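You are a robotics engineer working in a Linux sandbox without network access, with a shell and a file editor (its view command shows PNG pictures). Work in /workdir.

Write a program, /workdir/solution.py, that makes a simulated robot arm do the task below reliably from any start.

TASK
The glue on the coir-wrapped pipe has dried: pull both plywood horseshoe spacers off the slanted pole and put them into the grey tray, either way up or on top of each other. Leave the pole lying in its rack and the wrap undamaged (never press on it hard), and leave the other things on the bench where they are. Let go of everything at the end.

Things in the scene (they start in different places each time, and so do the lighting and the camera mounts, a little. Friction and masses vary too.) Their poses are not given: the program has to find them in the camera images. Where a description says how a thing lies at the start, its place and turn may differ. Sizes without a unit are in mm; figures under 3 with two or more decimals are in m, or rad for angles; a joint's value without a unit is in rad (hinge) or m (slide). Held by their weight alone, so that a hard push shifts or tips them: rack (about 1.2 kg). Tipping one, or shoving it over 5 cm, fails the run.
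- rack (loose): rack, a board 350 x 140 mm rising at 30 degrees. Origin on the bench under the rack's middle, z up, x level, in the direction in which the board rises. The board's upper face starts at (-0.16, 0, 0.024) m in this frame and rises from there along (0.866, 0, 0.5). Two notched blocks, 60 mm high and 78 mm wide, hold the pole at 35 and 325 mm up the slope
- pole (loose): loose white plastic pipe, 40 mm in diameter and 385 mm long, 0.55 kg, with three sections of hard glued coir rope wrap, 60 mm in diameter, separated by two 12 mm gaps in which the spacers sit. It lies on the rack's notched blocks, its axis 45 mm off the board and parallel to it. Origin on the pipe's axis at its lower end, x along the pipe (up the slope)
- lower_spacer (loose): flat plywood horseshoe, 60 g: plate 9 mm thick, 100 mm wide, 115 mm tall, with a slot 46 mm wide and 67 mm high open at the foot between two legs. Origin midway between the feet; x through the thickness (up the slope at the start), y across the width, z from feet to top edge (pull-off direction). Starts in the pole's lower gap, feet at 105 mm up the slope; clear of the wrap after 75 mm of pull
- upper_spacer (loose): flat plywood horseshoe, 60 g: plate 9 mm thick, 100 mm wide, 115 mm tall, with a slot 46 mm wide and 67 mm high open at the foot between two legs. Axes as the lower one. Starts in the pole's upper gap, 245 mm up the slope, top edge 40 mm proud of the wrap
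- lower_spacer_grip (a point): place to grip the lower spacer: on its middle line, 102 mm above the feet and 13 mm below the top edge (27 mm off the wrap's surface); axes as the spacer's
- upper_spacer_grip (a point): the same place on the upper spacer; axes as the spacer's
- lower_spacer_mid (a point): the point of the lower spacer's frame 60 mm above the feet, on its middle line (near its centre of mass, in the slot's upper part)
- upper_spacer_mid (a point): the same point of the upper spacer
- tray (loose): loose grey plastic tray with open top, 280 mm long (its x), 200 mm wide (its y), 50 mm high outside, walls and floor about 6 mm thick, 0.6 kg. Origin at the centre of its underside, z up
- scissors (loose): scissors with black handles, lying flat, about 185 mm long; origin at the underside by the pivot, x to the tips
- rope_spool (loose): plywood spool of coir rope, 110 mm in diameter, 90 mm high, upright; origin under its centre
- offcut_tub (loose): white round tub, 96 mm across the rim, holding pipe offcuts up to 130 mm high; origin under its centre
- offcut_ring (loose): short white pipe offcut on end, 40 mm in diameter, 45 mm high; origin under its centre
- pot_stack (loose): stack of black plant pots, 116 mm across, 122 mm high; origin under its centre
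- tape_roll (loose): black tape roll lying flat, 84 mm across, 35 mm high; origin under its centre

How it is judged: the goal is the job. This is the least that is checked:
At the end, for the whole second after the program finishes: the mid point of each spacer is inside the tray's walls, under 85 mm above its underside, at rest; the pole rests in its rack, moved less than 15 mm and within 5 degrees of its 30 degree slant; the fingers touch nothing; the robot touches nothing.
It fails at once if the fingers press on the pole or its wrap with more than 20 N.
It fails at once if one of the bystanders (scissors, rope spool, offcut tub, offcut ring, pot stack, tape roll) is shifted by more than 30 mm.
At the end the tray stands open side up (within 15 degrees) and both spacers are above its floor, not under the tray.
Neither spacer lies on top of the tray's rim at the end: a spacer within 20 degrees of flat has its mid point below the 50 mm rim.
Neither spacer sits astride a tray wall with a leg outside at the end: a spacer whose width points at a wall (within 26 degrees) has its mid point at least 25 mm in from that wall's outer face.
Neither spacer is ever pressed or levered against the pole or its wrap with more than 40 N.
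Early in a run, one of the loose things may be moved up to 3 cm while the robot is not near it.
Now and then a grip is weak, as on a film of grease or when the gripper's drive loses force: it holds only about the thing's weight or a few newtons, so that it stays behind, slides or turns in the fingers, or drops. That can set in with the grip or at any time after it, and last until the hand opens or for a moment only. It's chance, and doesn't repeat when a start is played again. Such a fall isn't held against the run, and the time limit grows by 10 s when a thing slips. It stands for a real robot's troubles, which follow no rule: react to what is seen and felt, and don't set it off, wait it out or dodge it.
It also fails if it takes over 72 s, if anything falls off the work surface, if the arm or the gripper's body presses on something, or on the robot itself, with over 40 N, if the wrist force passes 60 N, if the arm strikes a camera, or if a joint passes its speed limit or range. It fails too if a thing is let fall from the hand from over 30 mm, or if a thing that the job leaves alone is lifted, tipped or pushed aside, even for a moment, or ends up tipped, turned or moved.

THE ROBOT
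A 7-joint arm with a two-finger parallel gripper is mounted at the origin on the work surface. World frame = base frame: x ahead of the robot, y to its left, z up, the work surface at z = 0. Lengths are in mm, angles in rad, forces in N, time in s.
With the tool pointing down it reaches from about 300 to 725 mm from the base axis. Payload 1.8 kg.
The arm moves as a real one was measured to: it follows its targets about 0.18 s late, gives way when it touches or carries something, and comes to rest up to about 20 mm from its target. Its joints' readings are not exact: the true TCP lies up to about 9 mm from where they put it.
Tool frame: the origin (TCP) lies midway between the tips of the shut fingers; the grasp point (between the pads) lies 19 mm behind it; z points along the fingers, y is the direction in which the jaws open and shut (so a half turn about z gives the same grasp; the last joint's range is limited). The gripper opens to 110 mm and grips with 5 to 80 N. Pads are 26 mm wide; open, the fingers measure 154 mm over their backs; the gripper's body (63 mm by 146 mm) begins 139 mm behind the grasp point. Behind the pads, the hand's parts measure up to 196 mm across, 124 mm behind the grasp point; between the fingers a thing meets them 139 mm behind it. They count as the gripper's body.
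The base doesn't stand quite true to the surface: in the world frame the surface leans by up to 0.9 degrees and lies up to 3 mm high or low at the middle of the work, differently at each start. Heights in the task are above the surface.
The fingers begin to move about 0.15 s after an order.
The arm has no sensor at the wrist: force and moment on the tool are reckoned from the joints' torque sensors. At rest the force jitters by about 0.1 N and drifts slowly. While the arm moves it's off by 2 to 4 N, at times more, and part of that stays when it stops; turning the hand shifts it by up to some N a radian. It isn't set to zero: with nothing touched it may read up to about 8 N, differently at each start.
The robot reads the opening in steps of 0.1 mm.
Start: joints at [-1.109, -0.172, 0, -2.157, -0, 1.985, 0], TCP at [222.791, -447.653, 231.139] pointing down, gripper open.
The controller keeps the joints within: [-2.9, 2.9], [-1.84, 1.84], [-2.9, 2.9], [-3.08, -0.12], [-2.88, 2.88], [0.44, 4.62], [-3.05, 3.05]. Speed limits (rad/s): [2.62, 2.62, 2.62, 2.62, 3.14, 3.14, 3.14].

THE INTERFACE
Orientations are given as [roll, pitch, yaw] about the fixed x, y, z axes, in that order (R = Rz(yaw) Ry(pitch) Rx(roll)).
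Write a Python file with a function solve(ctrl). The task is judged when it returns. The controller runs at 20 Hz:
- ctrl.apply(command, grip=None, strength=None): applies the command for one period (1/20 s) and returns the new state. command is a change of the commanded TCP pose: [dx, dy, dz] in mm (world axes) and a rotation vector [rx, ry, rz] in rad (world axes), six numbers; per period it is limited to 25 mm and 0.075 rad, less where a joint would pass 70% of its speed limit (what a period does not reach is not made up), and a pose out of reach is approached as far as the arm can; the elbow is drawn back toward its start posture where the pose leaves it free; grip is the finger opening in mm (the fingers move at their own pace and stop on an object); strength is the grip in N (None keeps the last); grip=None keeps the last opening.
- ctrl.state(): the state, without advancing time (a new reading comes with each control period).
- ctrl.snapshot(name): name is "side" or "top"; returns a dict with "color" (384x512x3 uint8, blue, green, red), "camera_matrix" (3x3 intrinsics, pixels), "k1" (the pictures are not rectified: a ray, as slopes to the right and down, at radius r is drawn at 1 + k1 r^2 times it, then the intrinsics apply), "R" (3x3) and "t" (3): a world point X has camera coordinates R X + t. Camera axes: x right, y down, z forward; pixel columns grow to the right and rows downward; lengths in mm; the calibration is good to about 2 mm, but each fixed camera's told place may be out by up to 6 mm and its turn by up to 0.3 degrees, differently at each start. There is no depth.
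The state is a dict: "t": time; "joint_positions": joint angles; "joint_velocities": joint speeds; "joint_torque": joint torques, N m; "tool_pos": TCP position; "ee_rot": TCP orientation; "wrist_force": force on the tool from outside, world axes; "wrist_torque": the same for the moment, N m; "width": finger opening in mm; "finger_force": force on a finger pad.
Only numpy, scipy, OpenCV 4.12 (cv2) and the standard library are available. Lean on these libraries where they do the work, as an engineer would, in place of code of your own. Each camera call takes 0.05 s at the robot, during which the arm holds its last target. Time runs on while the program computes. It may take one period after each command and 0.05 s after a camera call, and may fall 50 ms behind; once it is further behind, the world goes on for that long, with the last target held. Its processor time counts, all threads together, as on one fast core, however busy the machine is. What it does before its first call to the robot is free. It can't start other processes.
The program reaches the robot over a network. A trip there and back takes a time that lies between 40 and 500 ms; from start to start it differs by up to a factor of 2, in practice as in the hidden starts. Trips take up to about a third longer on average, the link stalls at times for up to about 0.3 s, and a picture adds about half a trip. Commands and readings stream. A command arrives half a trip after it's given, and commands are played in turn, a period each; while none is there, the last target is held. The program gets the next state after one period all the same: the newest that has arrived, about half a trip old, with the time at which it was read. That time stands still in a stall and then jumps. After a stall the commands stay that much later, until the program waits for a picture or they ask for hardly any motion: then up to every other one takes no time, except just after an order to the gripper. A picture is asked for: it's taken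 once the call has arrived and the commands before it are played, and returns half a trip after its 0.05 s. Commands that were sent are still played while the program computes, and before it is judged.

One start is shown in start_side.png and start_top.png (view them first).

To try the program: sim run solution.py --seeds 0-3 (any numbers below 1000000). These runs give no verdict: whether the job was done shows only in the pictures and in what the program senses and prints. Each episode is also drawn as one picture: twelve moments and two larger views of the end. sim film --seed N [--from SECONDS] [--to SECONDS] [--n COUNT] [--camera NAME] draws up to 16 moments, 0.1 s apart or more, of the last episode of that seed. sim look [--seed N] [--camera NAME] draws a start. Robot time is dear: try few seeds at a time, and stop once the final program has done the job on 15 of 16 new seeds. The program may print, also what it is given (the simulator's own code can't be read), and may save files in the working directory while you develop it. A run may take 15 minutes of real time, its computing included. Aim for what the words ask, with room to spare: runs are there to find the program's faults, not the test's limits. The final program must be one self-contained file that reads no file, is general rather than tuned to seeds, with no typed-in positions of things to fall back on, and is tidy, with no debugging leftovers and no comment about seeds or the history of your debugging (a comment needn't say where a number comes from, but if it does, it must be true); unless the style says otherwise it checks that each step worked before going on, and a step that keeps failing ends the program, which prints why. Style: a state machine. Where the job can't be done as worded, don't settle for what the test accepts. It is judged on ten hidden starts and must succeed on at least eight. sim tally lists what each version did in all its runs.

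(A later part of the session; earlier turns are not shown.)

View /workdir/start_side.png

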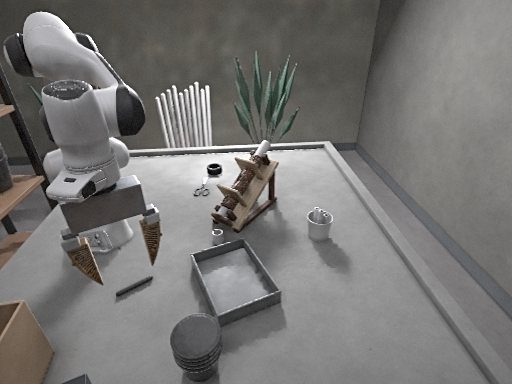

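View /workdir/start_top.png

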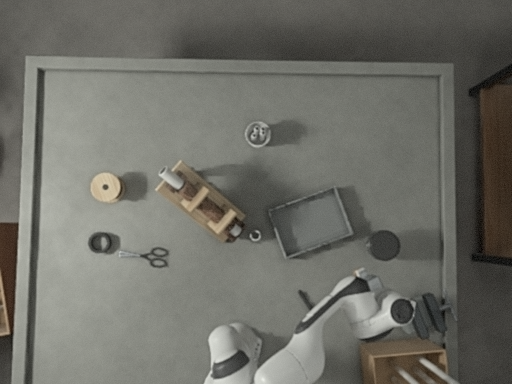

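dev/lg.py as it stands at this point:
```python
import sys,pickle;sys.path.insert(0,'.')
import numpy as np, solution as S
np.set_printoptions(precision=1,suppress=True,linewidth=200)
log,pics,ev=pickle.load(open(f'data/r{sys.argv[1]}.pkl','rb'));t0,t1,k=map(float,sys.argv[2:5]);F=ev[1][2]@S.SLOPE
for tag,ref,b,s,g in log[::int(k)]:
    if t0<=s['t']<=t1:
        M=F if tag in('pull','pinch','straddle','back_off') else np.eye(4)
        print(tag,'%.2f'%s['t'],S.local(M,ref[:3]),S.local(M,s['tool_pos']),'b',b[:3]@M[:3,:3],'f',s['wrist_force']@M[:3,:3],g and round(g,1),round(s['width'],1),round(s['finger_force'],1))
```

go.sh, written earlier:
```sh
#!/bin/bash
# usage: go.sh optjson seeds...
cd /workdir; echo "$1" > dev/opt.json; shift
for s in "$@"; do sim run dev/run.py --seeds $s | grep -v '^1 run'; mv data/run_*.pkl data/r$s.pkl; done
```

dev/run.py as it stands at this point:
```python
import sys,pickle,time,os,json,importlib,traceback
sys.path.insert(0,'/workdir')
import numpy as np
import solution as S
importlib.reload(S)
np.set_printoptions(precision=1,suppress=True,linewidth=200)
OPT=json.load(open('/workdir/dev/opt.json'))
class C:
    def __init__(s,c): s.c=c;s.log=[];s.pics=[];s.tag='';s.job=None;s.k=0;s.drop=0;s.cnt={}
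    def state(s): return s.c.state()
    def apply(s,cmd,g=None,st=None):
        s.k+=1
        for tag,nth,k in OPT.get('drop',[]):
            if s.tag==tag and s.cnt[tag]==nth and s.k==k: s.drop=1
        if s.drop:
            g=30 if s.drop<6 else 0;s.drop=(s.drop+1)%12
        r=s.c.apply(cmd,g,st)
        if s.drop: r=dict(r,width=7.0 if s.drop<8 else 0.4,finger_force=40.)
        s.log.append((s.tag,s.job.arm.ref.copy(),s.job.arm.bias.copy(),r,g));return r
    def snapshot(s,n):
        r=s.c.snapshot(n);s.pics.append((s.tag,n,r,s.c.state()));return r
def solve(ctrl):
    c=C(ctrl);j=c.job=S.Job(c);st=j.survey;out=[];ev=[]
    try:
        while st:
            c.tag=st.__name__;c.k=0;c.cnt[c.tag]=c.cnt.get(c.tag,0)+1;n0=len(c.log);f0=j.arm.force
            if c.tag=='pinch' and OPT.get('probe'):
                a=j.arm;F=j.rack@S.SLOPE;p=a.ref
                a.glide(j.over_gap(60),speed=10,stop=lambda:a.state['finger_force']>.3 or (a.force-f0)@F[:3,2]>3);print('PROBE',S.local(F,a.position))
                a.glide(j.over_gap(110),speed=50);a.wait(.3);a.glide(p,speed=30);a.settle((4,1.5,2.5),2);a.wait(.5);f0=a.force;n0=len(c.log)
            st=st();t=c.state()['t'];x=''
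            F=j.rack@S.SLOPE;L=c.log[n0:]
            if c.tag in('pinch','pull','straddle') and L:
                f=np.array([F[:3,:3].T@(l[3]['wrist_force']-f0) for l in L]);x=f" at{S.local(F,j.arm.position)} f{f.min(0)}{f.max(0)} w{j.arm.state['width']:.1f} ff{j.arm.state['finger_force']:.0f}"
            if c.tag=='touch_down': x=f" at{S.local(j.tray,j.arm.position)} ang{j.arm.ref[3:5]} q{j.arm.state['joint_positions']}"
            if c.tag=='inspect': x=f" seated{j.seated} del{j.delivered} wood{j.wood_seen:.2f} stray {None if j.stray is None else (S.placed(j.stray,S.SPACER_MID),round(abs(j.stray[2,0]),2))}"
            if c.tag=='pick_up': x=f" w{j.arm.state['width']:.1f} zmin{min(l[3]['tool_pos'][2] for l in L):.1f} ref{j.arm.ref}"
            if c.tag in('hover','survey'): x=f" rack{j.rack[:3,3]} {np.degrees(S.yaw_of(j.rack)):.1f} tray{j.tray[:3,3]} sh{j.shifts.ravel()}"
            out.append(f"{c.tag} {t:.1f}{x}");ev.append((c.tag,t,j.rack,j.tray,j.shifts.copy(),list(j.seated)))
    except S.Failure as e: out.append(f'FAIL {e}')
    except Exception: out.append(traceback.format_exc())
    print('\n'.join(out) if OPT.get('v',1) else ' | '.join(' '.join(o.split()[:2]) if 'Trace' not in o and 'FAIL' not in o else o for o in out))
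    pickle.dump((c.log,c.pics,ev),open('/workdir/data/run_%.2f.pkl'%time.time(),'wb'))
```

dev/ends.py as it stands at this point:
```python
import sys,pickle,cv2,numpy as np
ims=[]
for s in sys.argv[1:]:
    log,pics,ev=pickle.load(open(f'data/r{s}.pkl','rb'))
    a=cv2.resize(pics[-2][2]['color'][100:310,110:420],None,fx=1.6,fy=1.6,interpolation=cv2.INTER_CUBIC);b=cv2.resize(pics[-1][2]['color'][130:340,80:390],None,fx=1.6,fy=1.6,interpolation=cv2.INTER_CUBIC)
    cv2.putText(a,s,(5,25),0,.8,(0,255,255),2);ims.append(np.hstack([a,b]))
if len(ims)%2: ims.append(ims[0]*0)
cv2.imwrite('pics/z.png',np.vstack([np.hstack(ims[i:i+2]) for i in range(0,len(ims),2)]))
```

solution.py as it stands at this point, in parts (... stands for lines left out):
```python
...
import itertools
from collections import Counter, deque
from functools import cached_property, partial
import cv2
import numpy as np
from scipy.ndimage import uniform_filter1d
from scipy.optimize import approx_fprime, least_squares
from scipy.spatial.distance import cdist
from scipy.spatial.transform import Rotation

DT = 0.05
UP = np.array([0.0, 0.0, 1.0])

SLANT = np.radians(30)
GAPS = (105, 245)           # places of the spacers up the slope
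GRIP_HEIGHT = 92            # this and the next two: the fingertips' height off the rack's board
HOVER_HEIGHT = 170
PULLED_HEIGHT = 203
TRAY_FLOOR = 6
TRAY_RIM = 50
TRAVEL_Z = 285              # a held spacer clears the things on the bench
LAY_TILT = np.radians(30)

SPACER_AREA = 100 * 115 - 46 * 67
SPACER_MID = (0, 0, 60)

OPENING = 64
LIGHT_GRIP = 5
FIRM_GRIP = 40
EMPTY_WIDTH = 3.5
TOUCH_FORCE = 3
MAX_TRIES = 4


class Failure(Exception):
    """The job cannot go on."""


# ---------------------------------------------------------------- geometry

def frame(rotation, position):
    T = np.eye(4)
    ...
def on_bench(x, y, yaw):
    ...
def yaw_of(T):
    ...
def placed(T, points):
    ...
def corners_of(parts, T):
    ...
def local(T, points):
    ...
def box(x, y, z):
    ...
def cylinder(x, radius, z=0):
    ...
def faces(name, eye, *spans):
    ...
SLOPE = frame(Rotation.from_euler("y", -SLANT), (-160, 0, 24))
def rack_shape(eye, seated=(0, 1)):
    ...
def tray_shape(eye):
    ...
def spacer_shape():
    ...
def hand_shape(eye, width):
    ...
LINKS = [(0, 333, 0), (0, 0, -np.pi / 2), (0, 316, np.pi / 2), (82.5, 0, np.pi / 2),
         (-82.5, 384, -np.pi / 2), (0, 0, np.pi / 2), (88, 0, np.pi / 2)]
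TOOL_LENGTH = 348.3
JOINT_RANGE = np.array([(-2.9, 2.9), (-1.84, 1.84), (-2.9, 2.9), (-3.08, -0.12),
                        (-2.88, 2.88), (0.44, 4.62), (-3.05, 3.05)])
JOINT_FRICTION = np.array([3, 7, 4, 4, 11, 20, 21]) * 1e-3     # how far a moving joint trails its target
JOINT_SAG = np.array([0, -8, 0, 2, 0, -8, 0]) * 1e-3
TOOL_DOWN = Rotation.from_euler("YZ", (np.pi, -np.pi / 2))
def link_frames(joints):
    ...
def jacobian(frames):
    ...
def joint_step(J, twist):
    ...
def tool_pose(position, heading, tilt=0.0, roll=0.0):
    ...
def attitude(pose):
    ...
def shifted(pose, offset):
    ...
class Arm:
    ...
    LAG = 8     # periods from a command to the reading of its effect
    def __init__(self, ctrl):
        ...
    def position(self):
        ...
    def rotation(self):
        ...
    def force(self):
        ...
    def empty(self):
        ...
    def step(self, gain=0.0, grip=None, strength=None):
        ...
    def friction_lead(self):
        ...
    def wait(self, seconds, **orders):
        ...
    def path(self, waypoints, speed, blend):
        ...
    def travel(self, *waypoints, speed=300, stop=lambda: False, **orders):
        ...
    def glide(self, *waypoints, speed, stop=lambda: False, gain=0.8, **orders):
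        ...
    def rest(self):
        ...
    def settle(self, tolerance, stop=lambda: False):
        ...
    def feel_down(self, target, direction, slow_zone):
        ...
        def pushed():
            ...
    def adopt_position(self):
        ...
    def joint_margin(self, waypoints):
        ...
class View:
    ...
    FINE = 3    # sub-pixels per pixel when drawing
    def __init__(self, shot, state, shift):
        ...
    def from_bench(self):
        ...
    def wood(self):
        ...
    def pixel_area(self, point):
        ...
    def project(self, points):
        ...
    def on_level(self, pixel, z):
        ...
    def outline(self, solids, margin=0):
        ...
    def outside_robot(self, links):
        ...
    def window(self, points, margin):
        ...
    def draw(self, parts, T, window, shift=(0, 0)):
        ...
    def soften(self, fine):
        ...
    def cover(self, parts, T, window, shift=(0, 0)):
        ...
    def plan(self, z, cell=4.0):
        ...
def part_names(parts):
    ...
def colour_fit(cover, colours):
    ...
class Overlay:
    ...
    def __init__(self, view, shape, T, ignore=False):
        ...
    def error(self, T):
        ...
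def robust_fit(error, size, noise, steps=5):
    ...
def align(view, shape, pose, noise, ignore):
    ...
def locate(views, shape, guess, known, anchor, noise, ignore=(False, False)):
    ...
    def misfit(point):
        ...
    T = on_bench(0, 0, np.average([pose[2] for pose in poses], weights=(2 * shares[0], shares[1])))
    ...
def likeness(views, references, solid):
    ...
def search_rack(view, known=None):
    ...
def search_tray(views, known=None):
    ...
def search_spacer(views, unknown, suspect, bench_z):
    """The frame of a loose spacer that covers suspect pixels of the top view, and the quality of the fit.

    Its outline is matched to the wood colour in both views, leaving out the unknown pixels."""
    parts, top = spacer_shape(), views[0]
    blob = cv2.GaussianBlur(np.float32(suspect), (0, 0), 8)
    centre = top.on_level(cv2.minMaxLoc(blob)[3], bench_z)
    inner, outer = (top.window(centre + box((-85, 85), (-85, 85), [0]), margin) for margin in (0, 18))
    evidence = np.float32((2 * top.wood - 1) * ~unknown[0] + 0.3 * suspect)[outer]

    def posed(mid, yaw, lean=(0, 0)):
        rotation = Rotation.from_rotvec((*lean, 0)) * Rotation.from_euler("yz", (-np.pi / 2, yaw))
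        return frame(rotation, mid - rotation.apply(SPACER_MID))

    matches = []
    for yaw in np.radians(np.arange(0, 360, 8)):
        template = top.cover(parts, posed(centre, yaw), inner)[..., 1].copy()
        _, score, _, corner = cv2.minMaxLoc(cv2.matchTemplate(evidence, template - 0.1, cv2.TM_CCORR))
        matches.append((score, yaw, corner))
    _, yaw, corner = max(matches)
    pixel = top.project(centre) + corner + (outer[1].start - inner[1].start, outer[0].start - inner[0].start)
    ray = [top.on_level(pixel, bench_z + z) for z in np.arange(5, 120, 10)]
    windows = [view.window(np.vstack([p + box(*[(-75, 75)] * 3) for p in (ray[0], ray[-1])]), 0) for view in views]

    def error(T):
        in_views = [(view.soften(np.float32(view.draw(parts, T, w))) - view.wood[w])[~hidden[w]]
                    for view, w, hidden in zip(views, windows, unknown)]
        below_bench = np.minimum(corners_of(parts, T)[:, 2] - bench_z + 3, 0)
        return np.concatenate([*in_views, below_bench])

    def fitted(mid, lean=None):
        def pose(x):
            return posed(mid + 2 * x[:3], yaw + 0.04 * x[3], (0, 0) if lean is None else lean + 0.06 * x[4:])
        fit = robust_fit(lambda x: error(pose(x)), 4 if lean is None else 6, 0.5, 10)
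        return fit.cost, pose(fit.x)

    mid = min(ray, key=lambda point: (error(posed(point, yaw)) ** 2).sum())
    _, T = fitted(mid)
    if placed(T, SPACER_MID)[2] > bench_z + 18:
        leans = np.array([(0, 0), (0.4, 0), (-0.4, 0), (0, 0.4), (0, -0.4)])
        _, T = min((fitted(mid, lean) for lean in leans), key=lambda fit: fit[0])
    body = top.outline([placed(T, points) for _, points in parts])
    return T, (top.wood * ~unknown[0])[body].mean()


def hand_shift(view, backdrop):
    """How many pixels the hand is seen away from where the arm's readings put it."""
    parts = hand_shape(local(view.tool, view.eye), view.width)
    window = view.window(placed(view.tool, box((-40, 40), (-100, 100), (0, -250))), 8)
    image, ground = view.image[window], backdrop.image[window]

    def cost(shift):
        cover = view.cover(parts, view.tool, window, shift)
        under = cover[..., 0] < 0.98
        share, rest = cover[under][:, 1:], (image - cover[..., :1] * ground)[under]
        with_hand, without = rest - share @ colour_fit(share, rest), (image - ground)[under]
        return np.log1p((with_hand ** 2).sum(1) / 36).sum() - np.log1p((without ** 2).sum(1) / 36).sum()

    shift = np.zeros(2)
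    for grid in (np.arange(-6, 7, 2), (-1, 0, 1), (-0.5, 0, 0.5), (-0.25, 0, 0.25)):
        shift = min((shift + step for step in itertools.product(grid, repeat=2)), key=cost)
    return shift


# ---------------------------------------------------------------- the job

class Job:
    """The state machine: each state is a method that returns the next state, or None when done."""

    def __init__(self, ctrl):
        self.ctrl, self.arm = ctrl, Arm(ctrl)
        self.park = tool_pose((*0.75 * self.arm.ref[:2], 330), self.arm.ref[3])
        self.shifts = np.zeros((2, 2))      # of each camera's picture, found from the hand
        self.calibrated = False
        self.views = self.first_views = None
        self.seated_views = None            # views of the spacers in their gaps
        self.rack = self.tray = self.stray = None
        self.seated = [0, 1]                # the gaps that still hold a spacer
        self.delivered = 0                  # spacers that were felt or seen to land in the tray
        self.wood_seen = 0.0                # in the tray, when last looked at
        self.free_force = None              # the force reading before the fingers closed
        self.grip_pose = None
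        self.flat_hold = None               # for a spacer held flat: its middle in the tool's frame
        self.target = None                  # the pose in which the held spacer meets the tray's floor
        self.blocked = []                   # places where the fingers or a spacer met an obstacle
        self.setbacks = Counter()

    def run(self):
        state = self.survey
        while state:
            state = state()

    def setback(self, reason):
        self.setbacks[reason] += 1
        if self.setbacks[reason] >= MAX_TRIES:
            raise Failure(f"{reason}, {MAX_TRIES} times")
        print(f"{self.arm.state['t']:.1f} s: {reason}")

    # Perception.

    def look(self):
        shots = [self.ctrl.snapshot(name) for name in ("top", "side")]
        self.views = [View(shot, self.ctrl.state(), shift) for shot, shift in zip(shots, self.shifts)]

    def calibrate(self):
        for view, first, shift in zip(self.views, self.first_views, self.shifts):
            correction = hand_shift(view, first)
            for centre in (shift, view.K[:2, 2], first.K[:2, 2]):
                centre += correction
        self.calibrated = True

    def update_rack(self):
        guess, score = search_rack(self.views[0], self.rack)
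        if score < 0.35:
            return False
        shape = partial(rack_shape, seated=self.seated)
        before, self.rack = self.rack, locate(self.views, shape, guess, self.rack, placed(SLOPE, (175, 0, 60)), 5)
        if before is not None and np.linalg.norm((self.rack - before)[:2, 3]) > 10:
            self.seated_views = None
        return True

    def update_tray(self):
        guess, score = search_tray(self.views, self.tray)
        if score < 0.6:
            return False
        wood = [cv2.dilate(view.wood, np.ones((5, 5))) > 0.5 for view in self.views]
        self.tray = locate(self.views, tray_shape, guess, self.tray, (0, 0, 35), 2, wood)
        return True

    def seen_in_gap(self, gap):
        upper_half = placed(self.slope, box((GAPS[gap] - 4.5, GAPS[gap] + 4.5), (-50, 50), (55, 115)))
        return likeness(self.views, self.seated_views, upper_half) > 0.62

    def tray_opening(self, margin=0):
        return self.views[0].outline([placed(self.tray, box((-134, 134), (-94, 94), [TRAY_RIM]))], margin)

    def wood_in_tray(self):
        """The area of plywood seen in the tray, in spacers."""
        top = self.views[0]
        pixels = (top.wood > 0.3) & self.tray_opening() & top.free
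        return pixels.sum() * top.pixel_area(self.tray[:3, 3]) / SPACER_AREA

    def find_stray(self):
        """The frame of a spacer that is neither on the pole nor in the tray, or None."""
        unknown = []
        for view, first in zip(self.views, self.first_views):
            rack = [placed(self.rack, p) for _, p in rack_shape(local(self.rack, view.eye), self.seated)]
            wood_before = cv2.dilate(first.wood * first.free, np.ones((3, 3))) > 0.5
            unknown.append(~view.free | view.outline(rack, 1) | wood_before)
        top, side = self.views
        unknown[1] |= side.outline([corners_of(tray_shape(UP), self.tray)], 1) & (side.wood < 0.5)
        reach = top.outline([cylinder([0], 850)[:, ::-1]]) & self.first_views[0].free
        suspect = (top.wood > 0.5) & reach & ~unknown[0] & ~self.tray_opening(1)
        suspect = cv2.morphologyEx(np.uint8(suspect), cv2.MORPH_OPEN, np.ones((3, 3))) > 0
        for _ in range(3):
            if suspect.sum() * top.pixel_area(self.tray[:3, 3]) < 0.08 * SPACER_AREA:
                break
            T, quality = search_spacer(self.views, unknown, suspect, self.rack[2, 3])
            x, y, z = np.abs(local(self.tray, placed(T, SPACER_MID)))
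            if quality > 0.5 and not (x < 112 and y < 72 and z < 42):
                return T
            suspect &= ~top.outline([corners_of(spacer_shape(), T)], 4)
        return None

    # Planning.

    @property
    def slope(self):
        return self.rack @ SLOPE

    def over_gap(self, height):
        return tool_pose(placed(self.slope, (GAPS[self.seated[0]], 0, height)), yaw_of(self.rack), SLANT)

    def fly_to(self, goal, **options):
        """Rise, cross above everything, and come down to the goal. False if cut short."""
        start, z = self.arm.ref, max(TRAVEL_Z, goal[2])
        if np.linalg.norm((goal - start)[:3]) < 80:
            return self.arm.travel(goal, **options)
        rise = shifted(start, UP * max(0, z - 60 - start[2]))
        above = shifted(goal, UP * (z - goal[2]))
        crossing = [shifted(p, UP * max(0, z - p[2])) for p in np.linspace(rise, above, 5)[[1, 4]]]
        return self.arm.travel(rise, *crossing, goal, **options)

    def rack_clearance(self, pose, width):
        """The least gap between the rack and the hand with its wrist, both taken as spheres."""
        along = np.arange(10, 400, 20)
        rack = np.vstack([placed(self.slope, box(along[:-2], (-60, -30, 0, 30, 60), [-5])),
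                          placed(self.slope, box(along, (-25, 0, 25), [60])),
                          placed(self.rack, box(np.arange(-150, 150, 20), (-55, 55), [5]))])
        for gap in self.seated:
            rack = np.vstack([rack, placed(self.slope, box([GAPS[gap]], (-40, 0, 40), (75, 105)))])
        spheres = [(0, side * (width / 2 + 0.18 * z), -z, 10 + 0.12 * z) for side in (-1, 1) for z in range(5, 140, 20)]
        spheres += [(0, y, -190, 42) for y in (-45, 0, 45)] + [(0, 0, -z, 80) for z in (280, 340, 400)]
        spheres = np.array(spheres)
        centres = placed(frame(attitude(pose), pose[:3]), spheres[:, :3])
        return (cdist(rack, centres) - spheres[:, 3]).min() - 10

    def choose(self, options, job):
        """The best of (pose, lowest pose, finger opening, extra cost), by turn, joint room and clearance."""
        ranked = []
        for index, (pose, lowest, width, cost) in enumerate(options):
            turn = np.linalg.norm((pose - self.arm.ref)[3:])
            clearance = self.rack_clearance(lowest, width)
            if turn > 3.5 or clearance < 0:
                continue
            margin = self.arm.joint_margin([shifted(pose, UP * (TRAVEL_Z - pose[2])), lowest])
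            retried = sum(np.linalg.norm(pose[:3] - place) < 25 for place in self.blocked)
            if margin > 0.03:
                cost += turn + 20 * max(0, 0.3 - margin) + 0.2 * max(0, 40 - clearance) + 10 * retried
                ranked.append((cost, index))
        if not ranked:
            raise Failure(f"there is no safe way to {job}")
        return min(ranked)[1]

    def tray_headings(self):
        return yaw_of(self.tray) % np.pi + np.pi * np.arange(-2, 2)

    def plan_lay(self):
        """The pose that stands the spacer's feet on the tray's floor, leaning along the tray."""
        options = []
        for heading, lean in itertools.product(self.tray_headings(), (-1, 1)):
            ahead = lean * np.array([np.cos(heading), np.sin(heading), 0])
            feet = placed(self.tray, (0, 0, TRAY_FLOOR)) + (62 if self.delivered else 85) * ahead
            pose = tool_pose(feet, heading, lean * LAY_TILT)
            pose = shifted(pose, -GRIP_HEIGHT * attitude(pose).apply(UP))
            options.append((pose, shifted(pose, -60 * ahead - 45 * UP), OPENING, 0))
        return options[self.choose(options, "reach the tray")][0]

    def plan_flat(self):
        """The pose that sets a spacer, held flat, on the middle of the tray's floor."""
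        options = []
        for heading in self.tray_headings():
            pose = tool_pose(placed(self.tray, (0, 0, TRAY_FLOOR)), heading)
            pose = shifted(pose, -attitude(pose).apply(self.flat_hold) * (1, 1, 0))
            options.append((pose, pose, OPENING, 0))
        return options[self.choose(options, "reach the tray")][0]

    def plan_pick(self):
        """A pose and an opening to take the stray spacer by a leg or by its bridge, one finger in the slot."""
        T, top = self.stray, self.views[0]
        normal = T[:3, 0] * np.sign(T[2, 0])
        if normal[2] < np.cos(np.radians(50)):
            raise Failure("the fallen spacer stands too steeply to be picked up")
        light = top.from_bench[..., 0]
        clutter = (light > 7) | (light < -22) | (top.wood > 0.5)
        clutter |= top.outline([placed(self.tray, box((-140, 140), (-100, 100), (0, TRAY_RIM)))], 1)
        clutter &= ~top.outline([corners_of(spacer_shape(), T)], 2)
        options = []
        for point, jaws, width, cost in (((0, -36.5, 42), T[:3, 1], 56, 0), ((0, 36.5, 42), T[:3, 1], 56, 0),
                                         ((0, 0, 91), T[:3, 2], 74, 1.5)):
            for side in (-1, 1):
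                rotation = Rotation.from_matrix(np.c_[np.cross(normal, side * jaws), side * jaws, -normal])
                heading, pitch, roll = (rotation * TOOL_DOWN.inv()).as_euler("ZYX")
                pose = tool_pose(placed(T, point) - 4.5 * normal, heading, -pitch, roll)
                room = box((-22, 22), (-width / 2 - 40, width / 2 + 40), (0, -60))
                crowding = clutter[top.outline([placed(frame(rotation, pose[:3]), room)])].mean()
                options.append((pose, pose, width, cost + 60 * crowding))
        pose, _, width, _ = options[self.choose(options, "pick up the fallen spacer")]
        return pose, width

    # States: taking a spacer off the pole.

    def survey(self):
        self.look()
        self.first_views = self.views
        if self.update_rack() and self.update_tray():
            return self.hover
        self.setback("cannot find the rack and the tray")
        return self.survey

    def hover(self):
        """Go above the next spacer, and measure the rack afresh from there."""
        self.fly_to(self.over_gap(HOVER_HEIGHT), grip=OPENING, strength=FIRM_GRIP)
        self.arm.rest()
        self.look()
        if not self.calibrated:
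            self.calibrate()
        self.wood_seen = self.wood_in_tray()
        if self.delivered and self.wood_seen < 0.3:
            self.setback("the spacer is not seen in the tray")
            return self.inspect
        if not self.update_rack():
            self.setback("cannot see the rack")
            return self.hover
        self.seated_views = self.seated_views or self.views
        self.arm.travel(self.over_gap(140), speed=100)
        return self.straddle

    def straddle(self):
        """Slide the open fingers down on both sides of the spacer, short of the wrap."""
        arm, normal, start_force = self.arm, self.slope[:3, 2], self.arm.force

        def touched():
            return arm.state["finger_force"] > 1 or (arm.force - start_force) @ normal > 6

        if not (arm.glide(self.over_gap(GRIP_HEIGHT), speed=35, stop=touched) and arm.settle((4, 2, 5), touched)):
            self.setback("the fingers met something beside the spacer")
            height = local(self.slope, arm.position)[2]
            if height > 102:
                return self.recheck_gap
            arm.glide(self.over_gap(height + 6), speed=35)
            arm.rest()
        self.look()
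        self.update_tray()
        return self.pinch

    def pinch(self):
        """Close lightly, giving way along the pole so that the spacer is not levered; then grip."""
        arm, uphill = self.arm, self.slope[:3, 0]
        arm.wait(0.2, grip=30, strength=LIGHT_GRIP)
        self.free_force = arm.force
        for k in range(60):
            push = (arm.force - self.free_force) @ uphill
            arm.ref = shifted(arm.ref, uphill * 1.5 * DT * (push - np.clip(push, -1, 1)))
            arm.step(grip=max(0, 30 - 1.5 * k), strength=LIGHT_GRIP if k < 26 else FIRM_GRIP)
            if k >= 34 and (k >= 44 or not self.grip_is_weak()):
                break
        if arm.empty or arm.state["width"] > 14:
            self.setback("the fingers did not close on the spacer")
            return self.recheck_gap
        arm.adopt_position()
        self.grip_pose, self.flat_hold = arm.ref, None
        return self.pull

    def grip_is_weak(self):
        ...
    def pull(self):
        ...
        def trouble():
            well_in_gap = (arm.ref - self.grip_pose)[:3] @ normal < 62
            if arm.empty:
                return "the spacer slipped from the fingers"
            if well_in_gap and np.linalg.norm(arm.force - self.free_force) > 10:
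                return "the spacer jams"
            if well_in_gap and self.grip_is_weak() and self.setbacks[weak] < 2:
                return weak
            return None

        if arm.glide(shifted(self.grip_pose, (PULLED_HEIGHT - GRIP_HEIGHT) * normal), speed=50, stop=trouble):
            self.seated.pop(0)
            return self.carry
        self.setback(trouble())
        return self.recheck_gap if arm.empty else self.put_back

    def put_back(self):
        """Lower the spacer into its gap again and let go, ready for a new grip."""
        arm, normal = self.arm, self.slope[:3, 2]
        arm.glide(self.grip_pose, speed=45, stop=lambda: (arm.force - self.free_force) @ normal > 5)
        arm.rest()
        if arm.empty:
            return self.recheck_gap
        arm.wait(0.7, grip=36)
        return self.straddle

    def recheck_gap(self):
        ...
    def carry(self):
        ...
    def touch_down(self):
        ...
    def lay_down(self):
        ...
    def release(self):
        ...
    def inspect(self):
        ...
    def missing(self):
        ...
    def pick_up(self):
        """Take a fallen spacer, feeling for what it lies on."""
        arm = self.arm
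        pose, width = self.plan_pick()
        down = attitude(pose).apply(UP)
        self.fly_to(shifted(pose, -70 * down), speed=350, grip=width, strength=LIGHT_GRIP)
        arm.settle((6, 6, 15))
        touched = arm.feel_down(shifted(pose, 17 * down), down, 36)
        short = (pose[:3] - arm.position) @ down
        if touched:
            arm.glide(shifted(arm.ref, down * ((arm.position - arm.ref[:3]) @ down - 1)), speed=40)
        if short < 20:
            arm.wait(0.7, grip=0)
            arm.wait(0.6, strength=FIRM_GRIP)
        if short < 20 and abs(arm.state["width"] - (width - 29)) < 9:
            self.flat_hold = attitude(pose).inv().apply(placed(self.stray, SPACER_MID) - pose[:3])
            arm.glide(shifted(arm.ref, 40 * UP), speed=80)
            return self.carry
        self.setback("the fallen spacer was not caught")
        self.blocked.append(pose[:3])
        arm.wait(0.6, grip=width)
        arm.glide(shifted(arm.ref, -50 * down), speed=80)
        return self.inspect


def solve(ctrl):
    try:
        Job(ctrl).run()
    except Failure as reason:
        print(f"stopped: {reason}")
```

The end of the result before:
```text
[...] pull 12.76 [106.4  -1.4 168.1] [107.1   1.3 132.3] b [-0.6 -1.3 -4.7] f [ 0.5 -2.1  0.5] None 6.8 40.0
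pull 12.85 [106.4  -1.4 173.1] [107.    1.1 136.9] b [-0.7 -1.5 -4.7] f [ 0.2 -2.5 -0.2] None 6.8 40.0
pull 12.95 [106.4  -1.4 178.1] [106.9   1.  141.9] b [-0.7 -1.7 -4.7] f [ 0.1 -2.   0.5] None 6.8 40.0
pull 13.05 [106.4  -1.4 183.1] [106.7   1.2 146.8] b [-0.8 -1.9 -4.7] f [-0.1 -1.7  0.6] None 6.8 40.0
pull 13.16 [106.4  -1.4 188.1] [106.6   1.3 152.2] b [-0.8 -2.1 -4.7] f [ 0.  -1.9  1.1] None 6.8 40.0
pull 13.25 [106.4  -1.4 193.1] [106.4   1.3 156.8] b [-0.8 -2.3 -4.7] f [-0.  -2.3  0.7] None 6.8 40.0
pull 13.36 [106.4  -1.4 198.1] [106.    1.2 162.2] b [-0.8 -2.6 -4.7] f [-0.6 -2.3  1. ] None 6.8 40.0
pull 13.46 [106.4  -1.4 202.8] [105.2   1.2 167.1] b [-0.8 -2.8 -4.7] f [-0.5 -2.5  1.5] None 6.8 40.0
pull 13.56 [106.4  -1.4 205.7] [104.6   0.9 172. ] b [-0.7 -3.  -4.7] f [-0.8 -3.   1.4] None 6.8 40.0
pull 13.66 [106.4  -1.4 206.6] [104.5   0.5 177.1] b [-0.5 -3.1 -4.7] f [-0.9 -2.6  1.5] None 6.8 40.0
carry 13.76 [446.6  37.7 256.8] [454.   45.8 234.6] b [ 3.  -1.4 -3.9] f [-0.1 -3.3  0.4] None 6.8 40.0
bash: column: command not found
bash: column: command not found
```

```bash
cd /workdir; python3 dev/lg.py 8 10.5 24.5 3 | awk '{printf "%s %s g%s w%s f%s | ", $1,$2,$(NF-2),$(NF-1),$NF}'; echo;echo; python3 dev/lg.py 7 43 49 3 | awk '{printf "%s %s g%s w%s f%s | ", $1,$2,$(NF-2),$(NF-1),$NF}'
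```

```text
pinch 10.52 g9.0 w17.8 f0.0 | pinch 10.67 g4.5 w13.3 f0.0 | pinch 10.82 g0 w8.8 f3.4 | pinch 10.97 g0 w8.7 f5.0 | pinch 11.02 g0 w8.7 f4.9 | pinch 11.26 g0 w8.7 f4.9 | pinch 11.42 g0 w8.7 f4.9 | pinch 11.57 g0 w8.7 f4.9 | pinch 11.72 g0 w8.7 f4.9 | pinch 11.87 g0 w8.7 f4.9 | pinch 12.02 g0 w8.7 f4.9 | put_back 12.17 gNone w8.7 f4.9 | put_back 12.32 gNone w8.7 f4.9 | put_back 12.47 gNone w8.7 f4.9 | put_back 12.61 gNone w8.7 f4.9 | put_back 12.76 g36 w8.7 f4.9 | put_back 12.92 g36 w8.7 f4.9 | put_back 13.07 g36 w8.7 f4.9 | put_back 13.22 g36 w10.3 f0.0 | put_back 13.37 g36 w34.4 f0.0 | straddle 13.52 gNone w36.0 f0.0 | straddle 13.67 gNone w36.0 f0.0 | straddle 13.81 gNone w36.0 f0.0 | straddle 13.96 gNone w36.0 f0.0 | straddle 14.12 gNone w36.0 f0.0 | straddle 14.27 gNone w36.0 f0.0 | pinch 15.06 g30 w36.0 f0.0 | pinch 15.21 g28.5 w33.8 f0.0 | pinch 15.35 g24.0 w30.2 f0.0 | pinch 15.51 g19.5 w28.1 f0.0 | pinch 15.66 g15.0 w23.8 f0.0 | pinch 15.81 g10.5 w19.3 f0.0 | pinch 15.95 g6.0 w15.1 f0.0 | pinch 16.12 g1.5 w10.1 f0.9 | pinch 16.26 g0 w8.7 f5.0 | pinch 16.41 g0 w8.7 f5.0 | pinch 16.56 g0 w7.4 f34.1 | pinch 16.71 g0 w7.0 f40.0 | pinch 16.86 g0 w8.7 f4.8 | pinch 17.00 g0 w8.8 f3.8 | pinch 17.16 g0 w8.8 f3.8 | pinch 17.31 g0 w8.8 f3.8 | put_back 17.46 gNone w8.8 f3.8 | put_back 17.60 gNone w8.8 f3.8 | put_back 17.77 gNone w8.8 f3.8 | put_back 17.91 gNone w8.8 f3.8 | put_back 18.06 gNone w8.8 f3.8 | put_back 18.21 g36 w8.8 f3.8 | put_back 18.35 g36 w8.8 f3.8 | put_back 18.51 g36 w34.1 f0.0 | put_back 18.66 g36 w36.0 f0.0 | straddle 18.81 gNone w36.0 f0.0 | straddle 18.96 gNone w36.0 f0.0 | straddle 19.11 gNone w36.0 f0.0 | straddle 19.26 gNone w36.0 f0.0 | straddle 19.41 gNone w36.0 f0.0 | pinch 20.17 g30 w36.0 f0.0 | pinch 20.32 g30 w36.0 f0.0 | pinch 20.48 g27.0 w31.2 f0.0 | pinch 20.62 g22.5 w30.0 f0.0 | pinch 20.77 g18.0 w27.1 f0.0 | pinch 20.92 g13.5 w22.9 f0.0 | pinch 21.07 g9.0 w18.1 f0.0 | pinch 21.23 g4.5 w13.9 f0.0 | pinch 21.38 g0 w9.4 f1.0 |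 pinch 21.52 g0 w8.7 f5.0 | pinch 21.67 g0 w9.0 f1.6 | pinch 21.81 g0 w9.0 f1.5 | pinch 21.98 g0 w9.0 f1.5 | pinch 22.12 g0 w9.0 f1.5 | pinch 22.28 g0 w9.0 f1.5 | pinch 22.43 g0 w9.0 f1.5 | pinch 22.57 g0 w9.0 f1.5 | pull 22.73 gNone w9.0 f1.5 | pull 22.88 gNone w9.0 f1.5 | pull 23.02 gNone w9.0 f1.5 | pull 23.17 gNone w9.3 f1.5 | pull 23.32 gNone w9.4 f1.5 | pull 23.46 gNone w8.8 f1.5 | pull 23.62 gNone w8.8 f1.5 | pull 23.77 gNone w8.6 f1.5 | pull 23.93 gNone w3.0 f0.0 | recheck_gap 24.06 gNone w0.4 f0.0 | recheck_gap 24.23 gNone w0.4 f0.0 | recheck_gap 24.38 gNone w0.4 f0.0 | 

pinch 43.06 g1.5 w10.1 f0.4 | pinch 43.21 g0 w8.7 f5.0 | pinch 43.36 g0 w8.7 f5.0 | pinch 43.36 g0 w8.7 f5.0 | pinch 43.66 g0 w8.7 f5.0 | pinch 43.81 g0 w8.7 f5.0 | pinch 43.96 g0 w8.7 f5.0 | pinch 44.11 g0 w8.7 f5.0 | pinch 44.26 g0 w8.7 f5.0 | put_back 44.41 gNone w8.7 f5.0 | put_back 44.56 gNone w8.7 f5.0 | put_back 44.71 gNone w8.7 f5.0 | put_back 44.86 gNone w8.7 f5.0 | put_back 45.01 gNone w8.7 f5.0 | put_back 45.16 g36 w8.7 f5.0 | put_back 45.31 g36 w8.7 f5.0 | put_back 45.46 g36 w9.3 f0.5 | put_back 45.60 g36 w33.6 f0.0 | straddle 45.75 gNone w36.0 f0.0 | straddle 45.89 gNone w36.0 f0.0 | straddle 46.06 gNone w36.0 f0.0 | straddle 46.21 gNone w36.0 f0.0 | straddle 46.36 gNone w36.0 f0.0 | straddle 46.50 gNone w36.0 f0.0 | pinch 47.33 g30 w36.0 f0.0 | pinch 47.48 g28.5 w32.3 f0.0 | pinch 47.63 g24.0 w30.2 f0.0 | pinch 47.78 g19.5 w27.8 f0.0 | pinch 47.92 g15.0 w23.6 f0.0 | pinch 48.08 g10.5 w19.0 f0.0 | pinch 48.23 g6.0 w15.8 f0.4 | pinch 48.37 g1.5 w11.6 f0.6 | pinch 48.53 g0 w8.8 f5.0 | pinch 48.68 g0 w8.8 f4.9 | pinch 48.83 g0 w8.8 f4.9 | pinch 48.98 g0 w7.0 f39.9 |
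```

```bash
cd /workdir; python3 - <<'E'
s=open('solution.py').read()
def rep(a,b):
    global s
    assert s.count(a)==1,(a,s.count(a))
    s=s.replace(a,b)
def between(a,b,new):
    global s
    i=s.index(a);j=s.index(b,i);s=s[:i]+new+s[j:]
rep("GRIP_HEIGHT = 92 ","GRIP_HEIGHT = 91 ")
rep("MAX_TRIES = 4\n","MAX_TRIES = 4\nEARLY = 15                  # s; until then the tray is looked at once more before each grip\n")
rep("if score < 0.35:","if score < (0.35 if self.rack is None else 0.2):")
rep('''    def seen_in_gap(self, gap):
''','''    def seen_in_gap(self, gap, least_likeness=0.62):
        if self.seated_views is None:
            return False
''')
rep("upper_half) > 0.62","upper_half) > least_likeness")
between('        """Go above the next spacer','    def straddle','''        """Go above the next spacer, and measure the rack from there unless it is seen unchanged."""
        self.fly_to(self.over_gap(HOVER_HEIGHT), grip=OPENING, strength=FIRM_GRIP)
        self.arm.rest()
        self.look()
        if not self.calibrated:
            self.calibrate()
        self.update_tray()
        if self.views[0].free[self.tray_opening()].mean() > 0.9:
            self.wood_seen = self.wood_in_tray()
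            if self.delivered and self.wood_seen < 0.3:
                self.setback("the spacer is not seen in the tray")
                return self.inspect
        if not (self.seen_in_gap(self.seated[0], 0.85) or self.update_rack()):
            self.setback("cannot see the rack")
            return self.hover
        self.seated_views = self.seated_views or self.views
        self.arm.travel(self.over_gap(140), speed=100)
        return self.straddle

''')
rep('''        self.look()
        self.update_tray()
        return self.pinch''','''        if arm.state["t"] < EARLY:
            self.look()
            self.update_tray()
        return self.pinch''')
between('        for k in range(60):\n            push','    def put_back','''        for k in range(46):
            push = (arm.force - self.free_force) @ uphill
            arm.ref = shifted(arm.ref, uphill * 1.5 * DT * (push - np.clip(push, -1, 1)))
            arm.step(grip=max(0, 30 - 1.5 * k), strength=LIGHT_GRIP if k < 26 else FIRM_GRIP)
            if k >= 34 and not self.grip_is_weak():
                break
        if arm.empty or arm.state["width"] > 14:
            self.setback("the fingers did not close on the spacer")
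            return self.recheck_gap
        if self.worth_a_new_grip():
            self.setback(WEAK_GRIP)
            arm.wait(0.5, grip=36)
            return self.pinch
        arm.adopt_position()
        self.grip_pose, self.flat_hold = arm.ref, None
        return self.pull

    def pull(self):
        """Draw the spacer straight out of its gap."""
        arm, normal = self.arm, self.slope[:3, 2]

        def trouble():
            well_in_gap = (arm.ref - self.grip_pose)[:3] @ normal < 62
            if arm.empty:
                return "the spacer slipped from the fingers"
            if well_in_gap and np.linalg.norm(arm.force - self.free_force) > 12:
                return "the spacer jams"
            if well_in_gap and self.worth_a_new_grip():
                return WEAK_GRIP
            return None

        if arm.glide(shifted(self.grip_pose, (PULLED_HEIGHT - GRIP_HEIGHT) * normal), speed=50, stop=trouble):
            self.seated.pop(0)
            return self.carry
        self.setback(trouble())
        return self.recheck_gap if arm.empty else self.put_back

''')
rep("EARLY = 15 ",'WEAK_GRIP = "the grip is weak"\nEARLY = 15 ')
rep('''    # Planning.
''','''    def lies_in_tray(self, spacer):
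        """Whether a spacer rests on the tray's floor, flat or leaning, with no part down outside a wall."""
        corners = local(self.tray, corners_of(spacer_shape(), spacer))
        low = np.vstack([corners[corners[:, 2] < TRAY_RIM - 12], local(self.tray, placed(spacer, SPACER_MID))])
        return corners[:, 2].min() < 25 and np.all(np.abs(low[:, :2]) < (140, 100))

    def missing(self):
        return len(self.seated) + self.delivered < 2

    def grip_is_weak(self):
        return self.arm.state["finger_force"] < 0.75 * FIRM_GRIP

    def worth_a_new_grip(self):
        return self.grip_is_weak() and self.setbacks[WEAK_GRIP] < MAX_TRIES - 1

    # Planning.
''')
rep('''        return None

    def missing(self):
        return len(self.seated) + self.delivered < 2

    def pick_up''','''        return None

    def pick_up''')
rep('''            x, y, z = np.abs(local(self.tray, placed(T, SPACER_MID)))
            if quality > 0.5 and not (x < 112 and y < 72 and z < 42):''','''            if quality > 0.5 and not self.lies_in_tray(T):''')
rep("leans = np.array([(0, 0), (0.4, 0), (-0.4, 0), (0, 0.4), (0, -0.4)])","leans = [(0, 0)] + [(tilt * np.cos(a), tilt * np.sin(a)) for tilt in (0.4, 0.9) for a in yaw + np.arange(4) * np.pi / 2]")
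rep("fitted(mid, lean) for lean","fitted(mid, np.array(lean)) for lean")
rep('''        pose, width = self.plan_pick()
        down''','''        try:
            pose, width = self.plan_pick()
        except Failure as reason:
            if not self.seated:
                raise
            self.setback(str(reason))
            return self.hover
        down''')
between("        if short < 20:\n","        self.setback(\"the fallen spacer was not caught\")",'''        if short < 20 and self.close_on_stray(width):
            self.flat_hold = attitude(pose).inv().apply(placed(self.stray, SPACER_MID) - pose[:3])
            arm.glide(*[shifted(arm.ref, offset) for offset in self.way_out()], speed=80)
            return self.carry
''')
rep('''        arm.glide(shifted(arm.ref, -50 * down), speed=80)
        return self.inspect
''','''        arm.glide(shifted(arm.ref, -50 * down), speed=80)
        return self.inspect

    def close_on_stray(self, width):
        """Close lightly, then firmly. True if the fingers hold a part of the expected size."""
        while True:
            self.arm.wait(0.6, grip=0, strength=LIGHT_GRIP)
            self.arm.wait(0.7, strength=FIRM_GRIP)
            caught = abs(self.arm.state["width"] - (width - PICK_ROOM)) < 10
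            if not (caught and self.worth_a_new_grip()):
                return caught
            self.setback(WEAK_GRIP)
            self.arm.wait(0.6, grip=width)
''')
rep('''    # States: taking a spacer off''','''    def way_out(self):
        """Offsets that lift the stray spacer, first drawing it out if it reaches under the rack."""
        corners = local(self.rack, corners_of(spacer_shape(), self.stray))
        if not np.any(np.all(np.abs(corners) < (190, 72, 25), axis=1)):
            return [40 * UP]
        mid = local(self.rack, placed(self.stray, SPACER_MID))
        away = self.rack[:3, :3] @ (mid[0] - np.clip(mid[0], -150, 150), mid[1], 0)
        away *= 25 / np.linalg.norm(away)
        return [8 * UP, 8 * UP + away, 40 * UP + away]

    # States: taking a spacer off''')
rep('''        for point, jaws, width, cost in (((0, -36.5, 42), T[:3, 1], 56, 0), ((0, 36.5, 42), T[:3, 1], 56, 0),
                                         ((0, 0, 91), T[:3, 2], 74, 1.5)):
''','''        for point, jaws, size, cost in (((0, -36.5, 42), T[:3, 1], 27, 0), ((0, 36.5, 42), T[:3, 1], 27, 0),
                                        ((0, 0, 91), T[:3, 2], 48, 1.5)):
            width = size + PICK_ROOM
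''')
rep("OPENING = 64\n","OPENING = 64\nPICK_ROOM = 28              # how much wider than a fallen spacer's leg or bridge the fingers open\n")
open('solution.py','w').write(s)
s=open('dev/run.py').read()
rep("        r=s.c.apply(cmd,g,st)\n","        if OPT.get('mid') and s.tag=='pull' and s.k in(18,28): s.pics.append(('mid','top',s.c.snapshot('top'),s.c.state()));s.pics.append(('mid','side',s.c.snapshot('side'),s.c.state()))\n        r=s.c.apply(cmd,g,st)\n")
open('dev/run.py','w').write(s)
E
cat > dev/pole.py <<'E'
import sys,pickle,cv2,numpy as np
sys.path.insert(0,'.');import solution as S
np.set_printoptions(precision=1,suppress=True,linewidth=200)
for s in sys.argv[1:]:
    log,pics,ev=pickle.load(open(f'data/r{s}.pkl','rb'));sh=ev[1][4];F=ev[1][2]@S.SLOPE;out=[]
    v=S.View(pics[3][2],pics[3][3],sh[1]);c=tuple(map(float,v.project(S.placed(F,(385,0,45)))))
    g=lambda p,n:cv2.getRectSubPix(cv2.cvtColor(p[2]['color'],cv2.COLOR_BGR2GRAY),(n,n),c).astype(np.float32)
    for p in pics[5::2]:
        try:_,M=cv2.findTransformECC(g(pics[3],16),g(p,16),np.eye(2,3,dtype=np.float32),cv2.MOTION_TRANSLATION);out.append(f"{p[0][:4]}{M[:,2]*4.3}")
        except cv2.error: out.append('?')
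    print(s,'pole tip shift mm',*out)
E
dev/go.sh '{"mid":1,"v":0}' 12 8;dev/go.sh '{"v":0,"mid":1,"drop":[["carry",1,38],["touch_down",1,1]]}' 13; python3 dev/pole.py 12 8 13; python3 dev/ends.py 12 8 13
```

View /workdir/pics/z.png

```text
seed 12: ran (50.78 s, 1.87 s of it while the program computed)
  peaks (forces smoothed over 0.04 s; joint_speed as a share of its limit): {'wrist_N': 5.81, 'joint_speed': 0.36}
  printed:
    both spacers are in the tray
    survey 1.1 | hover 6.7 | straddle 9.7 | pinch 11.7 | pull 15.1 | carry 18.8 | touch_down 21.2 | lay_down 23.9 | hover 29.1 | straddle 31.2 | pinch 33.1 | pull 36.6 | carry 40.4 | touch_down 42.3 | lay_down 45.1 | inspect 49.4
seed 12 drawn, picture: /workdir/pics/film_27_12.png
seed 8: ran (56.83 s, 1.77 s of it while the program computed)
  peaks (forces smoothed over 0.04 s; joint_speed as a share of its limit): {'wrist_N': 6.54, 'joint_speed': 0.32}
  printed:
    34.6 s: the grip is weak
    both spacers are in the tray
    survey 1.1 | hover 6.8 | straddle 9.7 | pinch 11.6 | pull 15.3 | carry 18.6 | touch_down 22.0 | lay_down 24.6 | hover 30.0 | straddle 32.2 | pinch 34.1 | pull 34.6 | put_back 36.3 | straddle 37.1 | pinch 39.1 | pull 42.6 | carry 46.4 | touch_down 49.4 | lay_down 52.1 | inspect 55.4
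seed 8 drawn, picture: /workdir/pics/film_28_8.png
seed 13: ran (47.12 s, 2.17 s of it while the program computed)
  peaks (forces smoothed over 0.04 s; joint_speed as a share of its limit): {'wrist_N': 4.32, 'joint_speed': 0.27}
  printed:
    17.9 s: the spacer fell from the fingers
    41.8 s: the spacer fell from the fingers
    both spacers are in the tray
    survey 1.2 | hover 6.4 | straddle 10.0 | pinch 11.9 | pull 15.7 | carry 17.9 | inspect 21.3 | hover 26.5 | straddle 28.6 | pinch 30.6 | pull 34.2 | carry 37.7 | touch_down 41.8 | inspect 45.8
seed 13 drawn, picture: /workdir/pics/film_29_13.png
12 pole tip shift mm stra[-0.  -0.3] mid[-0.6 -0.1] mid[-0.6 -0.2] hove[-0.7 -0.6] mid[-0.4 -0.2] mid[-0.6 -0.2] insp[-0.4  0.1]
8 pole tip shift mm stra[-0.1  0.2] mid[0.5 0.7] mid[0.5 0.7] hove[0.5 0.6] mid[1.3 0.4] mid[0.8 1.8] insp[1.4 0.4]
13 pole tip shift mm stra[ 0.1 -0. ] mid[-0.2 -0. ] mid[-0.2 -0. ] insp[-0.1 -0.1] hove[-0.2 -0. ] mid[ 0.8 -0. ] mid[ 0.9 -0.1] insp[ 0.9 -0. ]
```

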